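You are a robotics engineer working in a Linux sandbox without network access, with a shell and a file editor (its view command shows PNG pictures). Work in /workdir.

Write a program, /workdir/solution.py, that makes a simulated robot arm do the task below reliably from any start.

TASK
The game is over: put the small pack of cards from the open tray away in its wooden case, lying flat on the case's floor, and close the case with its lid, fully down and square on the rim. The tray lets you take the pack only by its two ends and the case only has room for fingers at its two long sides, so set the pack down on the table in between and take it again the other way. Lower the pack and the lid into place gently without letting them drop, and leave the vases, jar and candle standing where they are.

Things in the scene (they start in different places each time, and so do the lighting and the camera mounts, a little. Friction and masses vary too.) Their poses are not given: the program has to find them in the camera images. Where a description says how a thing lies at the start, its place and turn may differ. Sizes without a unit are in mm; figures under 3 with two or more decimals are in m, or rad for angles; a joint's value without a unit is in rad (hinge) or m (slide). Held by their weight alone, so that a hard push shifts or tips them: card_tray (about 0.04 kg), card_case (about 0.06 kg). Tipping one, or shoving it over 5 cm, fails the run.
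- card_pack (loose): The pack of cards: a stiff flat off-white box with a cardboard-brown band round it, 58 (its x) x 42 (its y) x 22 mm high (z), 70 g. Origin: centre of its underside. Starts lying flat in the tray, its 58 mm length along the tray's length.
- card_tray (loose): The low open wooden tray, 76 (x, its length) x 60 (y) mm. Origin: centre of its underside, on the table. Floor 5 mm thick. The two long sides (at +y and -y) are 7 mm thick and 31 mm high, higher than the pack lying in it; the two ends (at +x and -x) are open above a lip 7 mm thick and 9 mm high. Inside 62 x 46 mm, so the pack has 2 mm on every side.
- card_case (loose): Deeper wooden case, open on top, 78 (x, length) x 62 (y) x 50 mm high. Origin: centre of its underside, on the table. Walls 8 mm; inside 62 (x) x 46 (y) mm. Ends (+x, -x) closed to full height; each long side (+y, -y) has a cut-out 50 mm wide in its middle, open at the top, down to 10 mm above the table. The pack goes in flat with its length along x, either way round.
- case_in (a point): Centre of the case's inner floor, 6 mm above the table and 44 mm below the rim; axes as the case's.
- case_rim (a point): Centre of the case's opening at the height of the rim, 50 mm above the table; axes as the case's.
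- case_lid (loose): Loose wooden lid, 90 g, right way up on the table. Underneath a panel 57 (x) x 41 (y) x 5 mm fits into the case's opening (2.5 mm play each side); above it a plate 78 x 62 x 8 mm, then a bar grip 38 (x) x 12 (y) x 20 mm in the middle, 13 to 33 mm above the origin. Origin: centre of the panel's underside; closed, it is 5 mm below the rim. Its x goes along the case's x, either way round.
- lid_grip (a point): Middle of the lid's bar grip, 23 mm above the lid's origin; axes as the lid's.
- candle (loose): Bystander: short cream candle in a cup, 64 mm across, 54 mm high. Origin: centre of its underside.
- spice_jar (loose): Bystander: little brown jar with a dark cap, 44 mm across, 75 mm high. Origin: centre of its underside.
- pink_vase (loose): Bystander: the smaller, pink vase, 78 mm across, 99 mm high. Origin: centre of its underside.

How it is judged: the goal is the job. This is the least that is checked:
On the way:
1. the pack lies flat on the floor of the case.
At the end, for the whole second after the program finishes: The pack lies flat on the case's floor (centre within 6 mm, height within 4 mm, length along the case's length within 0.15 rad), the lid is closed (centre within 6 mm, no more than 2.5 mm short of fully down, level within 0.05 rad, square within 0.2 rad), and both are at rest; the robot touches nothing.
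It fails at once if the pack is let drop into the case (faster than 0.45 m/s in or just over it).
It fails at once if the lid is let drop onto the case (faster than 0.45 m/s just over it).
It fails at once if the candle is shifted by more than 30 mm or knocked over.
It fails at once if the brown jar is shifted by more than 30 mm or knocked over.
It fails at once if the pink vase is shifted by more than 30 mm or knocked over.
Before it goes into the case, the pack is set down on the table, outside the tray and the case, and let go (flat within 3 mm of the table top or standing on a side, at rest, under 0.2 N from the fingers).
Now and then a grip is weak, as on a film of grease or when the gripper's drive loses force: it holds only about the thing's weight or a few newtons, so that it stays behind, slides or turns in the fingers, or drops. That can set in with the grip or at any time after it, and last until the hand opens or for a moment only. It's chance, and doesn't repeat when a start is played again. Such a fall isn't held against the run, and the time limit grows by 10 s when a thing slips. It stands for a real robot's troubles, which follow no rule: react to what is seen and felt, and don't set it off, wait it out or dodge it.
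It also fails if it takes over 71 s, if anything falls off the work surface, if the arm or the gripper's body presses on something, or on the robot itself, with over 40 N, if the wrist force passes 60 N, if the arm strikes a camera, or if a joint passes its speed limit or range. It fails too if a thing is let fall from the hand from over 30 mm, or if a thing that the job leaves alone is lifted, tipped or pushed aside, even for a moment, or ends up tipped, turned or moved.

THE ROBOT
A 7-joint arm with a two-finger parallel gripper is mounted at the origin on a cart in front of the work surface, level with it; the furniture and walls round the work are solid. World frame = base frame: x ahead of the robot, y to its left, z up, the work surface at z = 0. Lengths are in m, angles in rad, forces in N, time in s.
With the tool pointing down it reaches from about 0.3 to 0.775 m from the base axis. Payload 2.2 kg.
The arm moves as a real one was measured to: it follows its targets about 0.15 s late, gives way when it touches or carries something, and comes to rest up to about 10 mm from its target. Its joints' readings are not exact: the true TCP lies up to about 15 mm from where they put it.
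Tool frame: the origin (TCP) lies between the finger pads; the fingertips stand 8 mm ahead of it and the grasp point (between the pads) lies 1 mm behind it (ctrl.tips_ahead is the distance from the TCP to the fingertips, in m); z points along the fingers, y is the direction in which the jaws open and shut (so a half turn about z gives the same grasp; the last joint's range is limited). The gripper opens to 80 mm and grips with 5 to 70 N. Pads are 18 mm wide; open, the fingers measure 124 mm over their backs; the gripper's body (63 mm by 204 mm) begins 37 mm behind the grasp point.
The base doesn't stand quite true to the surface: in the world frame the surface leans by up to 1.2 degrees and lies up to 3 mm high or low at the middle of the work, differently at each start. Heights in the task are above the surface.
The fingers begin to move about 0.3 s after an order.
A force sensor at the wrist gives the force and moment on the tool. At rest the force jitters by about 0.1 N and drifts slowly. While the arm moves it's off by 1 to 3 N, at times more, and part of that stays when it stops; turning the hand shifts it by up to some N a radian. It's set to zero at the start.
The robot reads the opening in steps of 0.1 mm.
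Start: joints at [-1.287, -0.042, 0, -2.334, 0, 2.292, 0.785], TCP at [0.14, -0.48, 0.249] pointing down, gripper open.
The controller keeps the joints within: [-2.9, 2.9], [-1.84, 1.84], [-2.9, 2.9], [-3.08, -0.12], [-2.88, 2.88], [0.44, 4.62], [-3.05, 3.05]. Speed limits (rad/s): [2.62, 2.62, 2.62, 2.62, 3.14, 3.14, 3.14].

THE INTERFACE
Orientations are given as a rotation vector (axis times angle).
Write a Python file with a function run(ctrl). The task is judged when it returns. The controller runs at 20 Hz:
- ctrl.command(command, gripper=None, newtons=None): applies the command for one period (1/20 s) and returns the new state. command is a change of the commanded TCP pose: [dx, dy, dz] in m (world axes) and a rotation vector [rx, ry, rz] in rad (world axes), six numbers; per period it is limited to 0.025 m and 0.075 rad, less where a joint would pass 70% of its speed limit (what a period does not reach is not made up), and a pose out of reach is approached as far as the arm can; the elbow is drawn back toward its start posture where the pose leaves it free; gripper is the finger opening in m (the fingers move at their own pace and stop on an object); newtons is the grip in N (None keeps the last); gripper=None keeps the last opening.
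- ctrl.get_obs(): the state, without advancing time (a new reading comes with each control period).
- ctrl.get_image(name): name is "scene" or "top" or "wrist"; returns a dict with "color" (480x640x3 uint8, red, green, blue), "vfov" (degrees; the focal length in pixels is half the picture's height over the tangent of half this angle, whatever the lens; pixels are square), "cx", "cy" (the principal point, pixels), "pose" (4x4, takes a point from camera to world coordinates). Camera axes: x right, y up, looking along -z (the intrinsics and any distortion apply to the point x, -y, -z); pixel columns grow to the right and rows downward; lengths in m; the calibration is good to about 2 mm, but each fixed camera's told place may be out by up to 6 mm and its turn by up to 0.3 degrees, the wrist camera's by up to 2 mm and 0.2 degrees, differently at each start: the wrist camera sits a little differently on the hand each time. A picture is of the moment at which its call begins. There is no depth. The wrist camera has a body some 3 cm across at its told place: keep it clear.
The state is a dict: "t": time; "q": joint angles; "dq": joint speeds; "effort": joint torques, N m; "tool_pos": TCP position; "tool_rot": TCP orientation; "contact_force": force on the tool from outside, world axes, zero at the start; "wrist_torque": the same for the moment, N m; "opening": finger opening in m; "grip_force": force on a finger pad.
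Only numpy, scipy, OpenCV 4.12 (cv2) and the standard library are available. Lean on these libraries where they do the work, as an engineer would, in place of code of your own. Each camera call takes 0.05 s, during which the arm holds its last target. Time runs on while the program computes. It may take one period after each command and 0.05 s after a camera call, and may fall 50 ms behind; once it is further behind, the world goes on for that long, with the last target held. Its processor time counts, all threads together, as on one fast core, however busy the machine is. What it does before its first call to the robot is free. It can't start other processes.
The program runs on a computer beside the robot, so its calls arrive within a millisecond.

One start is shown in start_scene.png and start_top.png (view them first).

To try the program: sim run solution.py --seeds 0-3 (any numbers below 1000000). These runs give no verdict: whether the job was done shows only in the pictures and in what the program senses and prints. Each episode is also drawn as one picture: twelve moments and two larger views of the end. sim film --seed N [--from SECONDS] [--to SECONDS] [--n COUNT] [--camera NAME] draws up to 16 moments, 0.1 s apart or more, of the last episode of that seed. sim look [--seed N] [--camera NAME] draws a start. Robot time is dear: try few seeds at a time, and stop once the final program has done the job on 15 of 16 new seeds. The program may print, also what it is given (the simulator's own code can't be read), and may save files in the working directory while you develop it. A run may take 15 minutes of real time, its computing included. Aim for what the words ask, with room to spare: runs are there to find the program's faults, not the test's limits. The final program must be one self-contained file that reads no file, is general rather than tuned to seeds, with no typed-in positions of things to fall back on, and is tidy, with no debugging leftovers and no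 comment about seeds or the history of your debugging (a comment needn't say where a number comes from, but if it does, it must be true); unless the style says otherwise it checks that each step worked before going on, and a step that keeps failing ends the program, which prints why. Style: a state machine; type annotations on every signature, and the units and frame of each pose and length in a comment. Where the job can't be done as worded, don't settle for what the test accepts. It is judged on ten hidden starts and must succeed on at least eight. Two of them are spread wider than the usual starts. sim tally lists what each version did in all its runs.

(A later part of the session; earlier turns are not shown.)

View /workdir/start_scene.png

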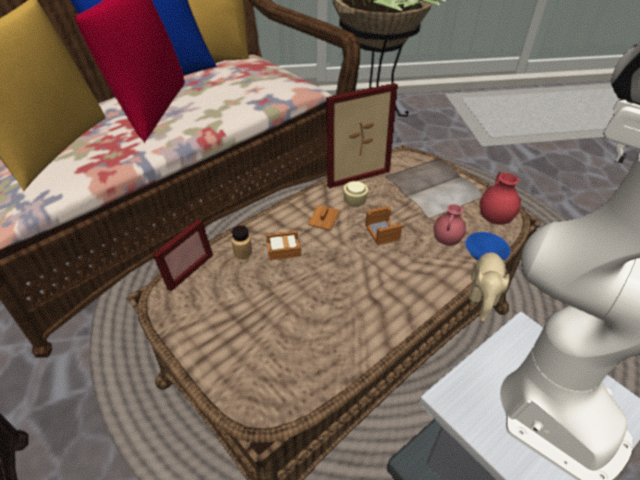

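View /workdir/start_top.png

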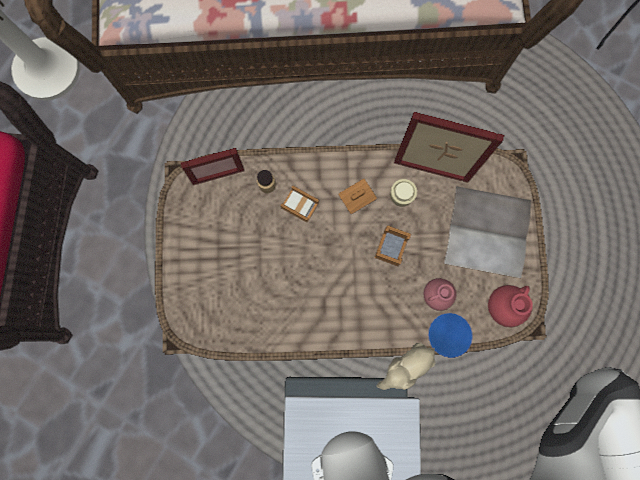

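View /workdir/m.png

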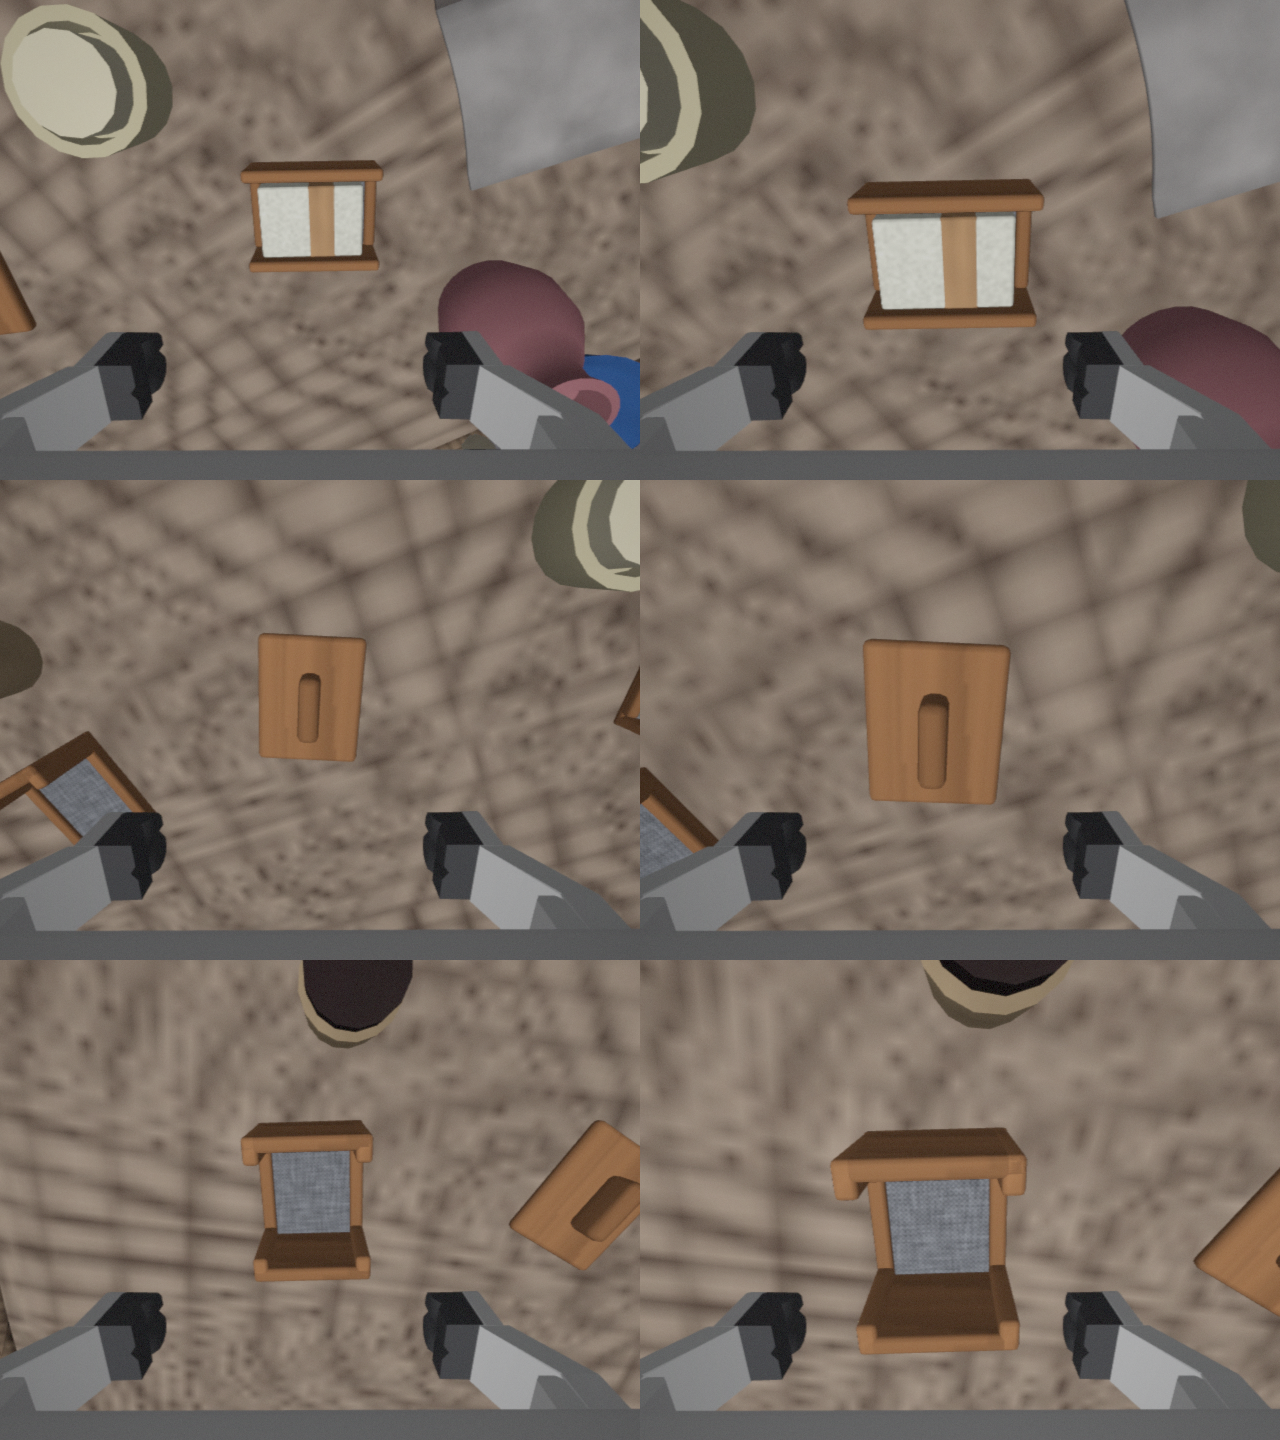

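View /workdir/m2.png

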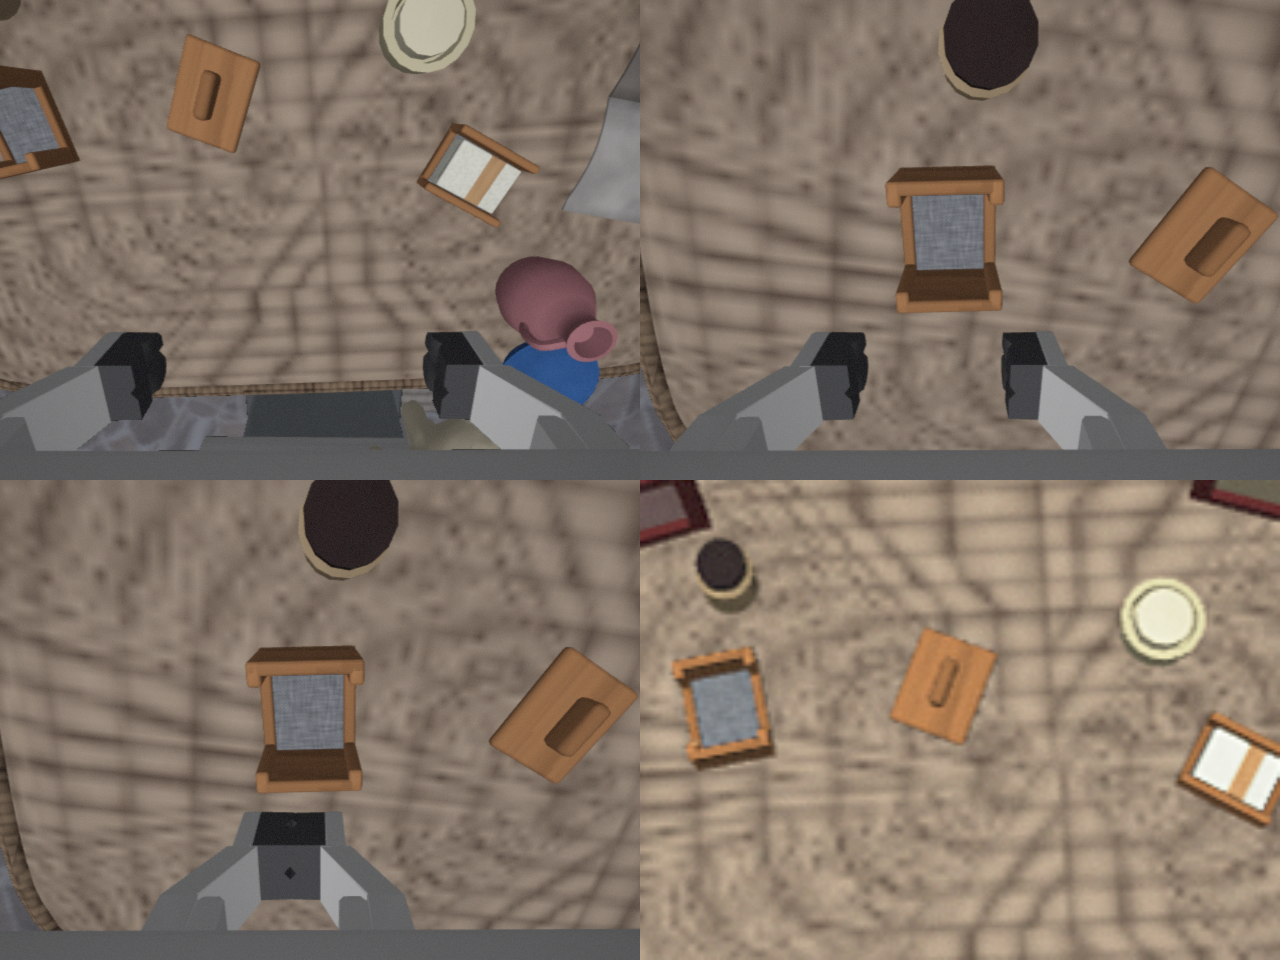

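```bash
cd /workdir; python3 -c "
import pickle,cv2,numpy as np
D,L,W=pickle.load(open('data/p1.pkl','rb'))
ims=[w[1]['color'][...,::-1] for w in W]
z=lambda i,x,y:cv2.resize(ims[i][y:y+250,x:x+230],None,fx=2.6,fy=2.6,interpolation=cv2.INTER_CUBIC)
a=np.hstack([z(2,190,130),z(4,180,120),z(6,175,155)])
def ch(im):
    f=cv2.GaussianBlur(im.astype(np.float32),(0,0),0.7)+4
    l=np.log(f); return cv2.applyColorMap(np.clip((l[...,2]-l[...,0]+0.3)*180,0,255).astype(np.uint8),cv2.COLORMAP_TURBO)
b=np.hstack([cv2.resize(ch(i),(598,448)) for i in (ims[0],D['top']['color'][...,::-1],D['scene']['color'][...,::-1])])
cv2.imwrite('m.png',np.vstack([a,b]))
def st(n,im,x,y,r=2):
    p=im[y-r:y+r+1,x-r:x+r+1].reshape(-1,3).astype(float); m=p.mean(0); print(n,m.round(),p.std(0).round(1),np.log(m[0]/m[2]).round(2),(np.log(m[1])-.5*np.log(m[0]*m[2])).round(3))
w=lambda i:W[i][1]['color']
for n,i,x,y in [('white',2,270,260),('band',2,320,260),('wood',2,300,205),('dark',2,300,188),('table',2,300,100),('table2',2,285,385),('felt',6,300,260),('finger',6,130,350),('fin',6,530,420),('candle',1,60,80),('cup',1,160,100),('pink',1,500,300),('paper',1,560,80),('cap',5,355,20),('jar',5,350,75)]: st(n,w(i),x,y)
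t=D['top']['color']
for n,x,y in [('white',410,247),('lid',319,230),('felt',256,232),('table',300,280),('candle',393,203),('cap',255,186),('pink',445,303),('paper',490,255),('paper',490,210),('red',515,312),('ele',420,365)]: st(n,t,x,y,1)
"
for s in $(seq 12 59); do sim look --seed $s --camera top; done | tail -1
```

View /workdir/m.png

```text
white [199. 200. 191.] [2.  2.1 1.9] 0.04 0.023
band [172. 138. 103.] [1.5 1.6 1.7] 0.51 0.038
wood [148. 107.  73.] [1.4 2.  1.8] 0.71 0.025
dark [70. 49. 33.] [2.5 3.  3.9] 0.75 0.014
table [119. 105.  94.] [1.5 1.8 1.6] 0.24 -0.004
table2 [127. 112. 100.] [5.5 5.3 4.7] 0.24 -0.002
felt [113. 115. 121.] [4.6 4.6 5.1] -0.07 -0.016
finger [33. 32. 35.] [2.7 3.1 3.2] -0.04 -0.049
fin [167. 167. 168.] [0.9 1.  1.1] -0.01 -0.001
candle [187. 182. 164.] [0.7 0.8 1. ] 0.13 0.042
cup [80. 76. 63.] [2.1 1.9 1.9] 0.23 0.066
pink [103.  69.  74.] [1.5 1.5 1.7] 0.33 -0.236
paper [140. 138. 137.] [1.4 1.7 1.3] 0.02 -0.004
cap [43. 35. 35.] [3.1 3.6 3.1] 0.21 -0.108
jar [139. 122.  98.] [1.5 1.6 2.2] 0.35 0.044
white [239. 240. 231.] [0.6 0.5 1.2] 0.03 0.022
lid [189. 131.  82.] [11.8  8.4  5.6] 0.83 0.048
felt [128. 132. 135.] [4.5 4.3 5.1] -0.06 0.003
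table [141. 125. 106.] [4.1 4.8 3.4] 0.29 0.017
candle [237. 235. 209.] [1.2 1.2 2.8] 0.13 0.051
cap [58. 49. 47.] [1.6 2.1 1.4] 0.21 -0.068
pink [160. 106. 111.] [4.3 4.2 4. ] 0.36 -0.225
paper [190. 189. 183.] [3.7 3.2 3.7] 0.04 0.011
paper [129. 123. 116.] [3.  3.5 1.4] 0.1 0.005
red [161.  85.  90.] [2.3 1.2 1.5] 0.58 -0.352
ele [212. 202. 172.] [4.8 5.1 4.9] 0.21 0.06
picture: /workdir/pics/look_62.png
```

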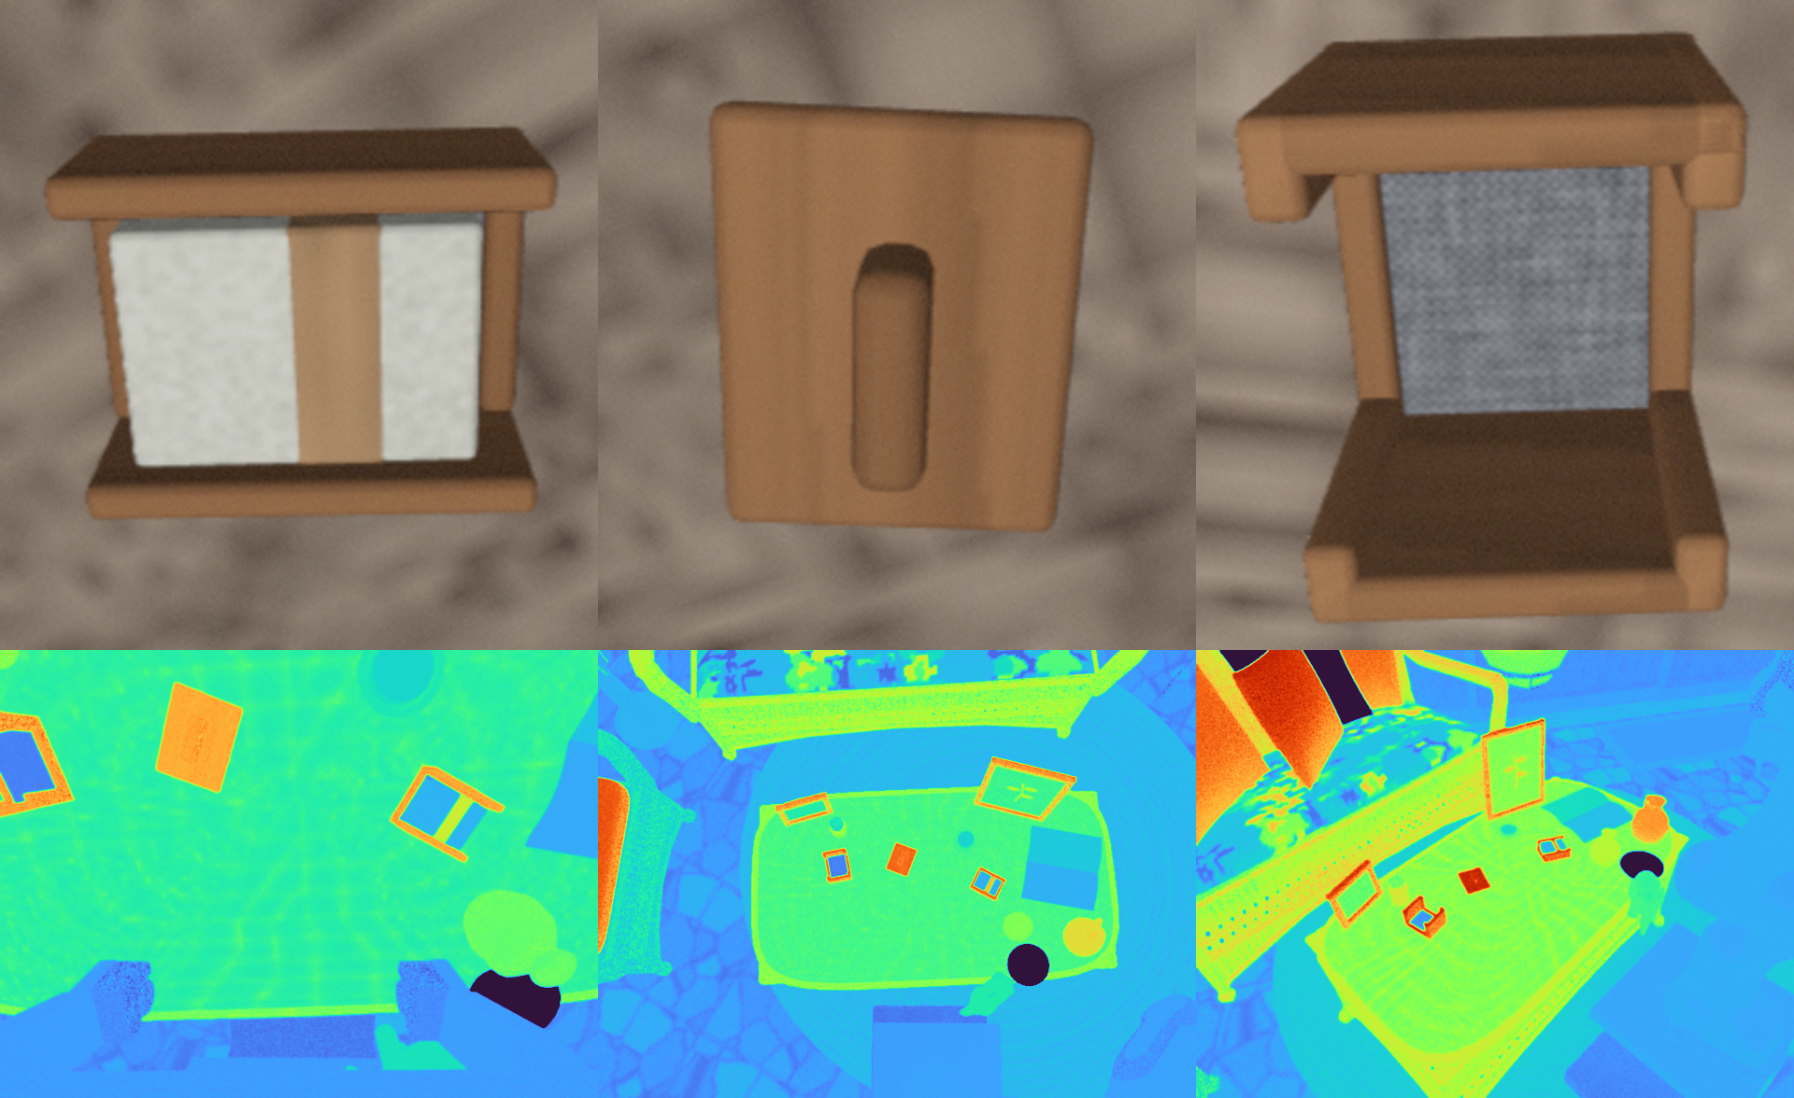

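```bash
cd /workdir; python3 -c "
import cv2,numpy as np
ims=[cv2.imread(f'pics/look_{i}.png') for i in range(15,63)]
ims=[i[135:385,150:510] for i in ims]
cv2.imwrite('m.png',np.vstack([np.hstack(ims[k:k+5]) for k in range(0,25,5)]))
ims+=ims[:2]
cv2.imwrite('m2.png',np.vstack([np.hstack(ims[k:k+5]) for k in range(25,50,5)]))"
cat > probe2.py <<'E'
import pickle, time
def run(ctrl):
    D={n:ctrl.get_image(n) for n in ['top','scene','wrist']}
    D['obs']=ctrl.get_obs()
    pickle.dump(D,open('data/s_%d.pkl'%time.time_ns(),'wb'))
E
sim run probe2.py --seeds 1-12 | grep -c ran; ls data
```

View /workdir/m.png

View /workdir/m2.png

```text
12
p0.pkl
p1.pkl
s_1799223854710915267.pkl
s_1799223854774314162.pkl
s_1799223854830414912.pkl
s_1799223854911500150.pkl
s_1799223857691909059.pkl
s_1799223857809166163.pkl
s_1799223857891406842.pkl
s_1799223858047434093.pkl
s_1799223860691419714.pkl
s_1799223860709635567.pkl
s_1799223861043472566.pkl
s_1799223861395013087.pkl
```

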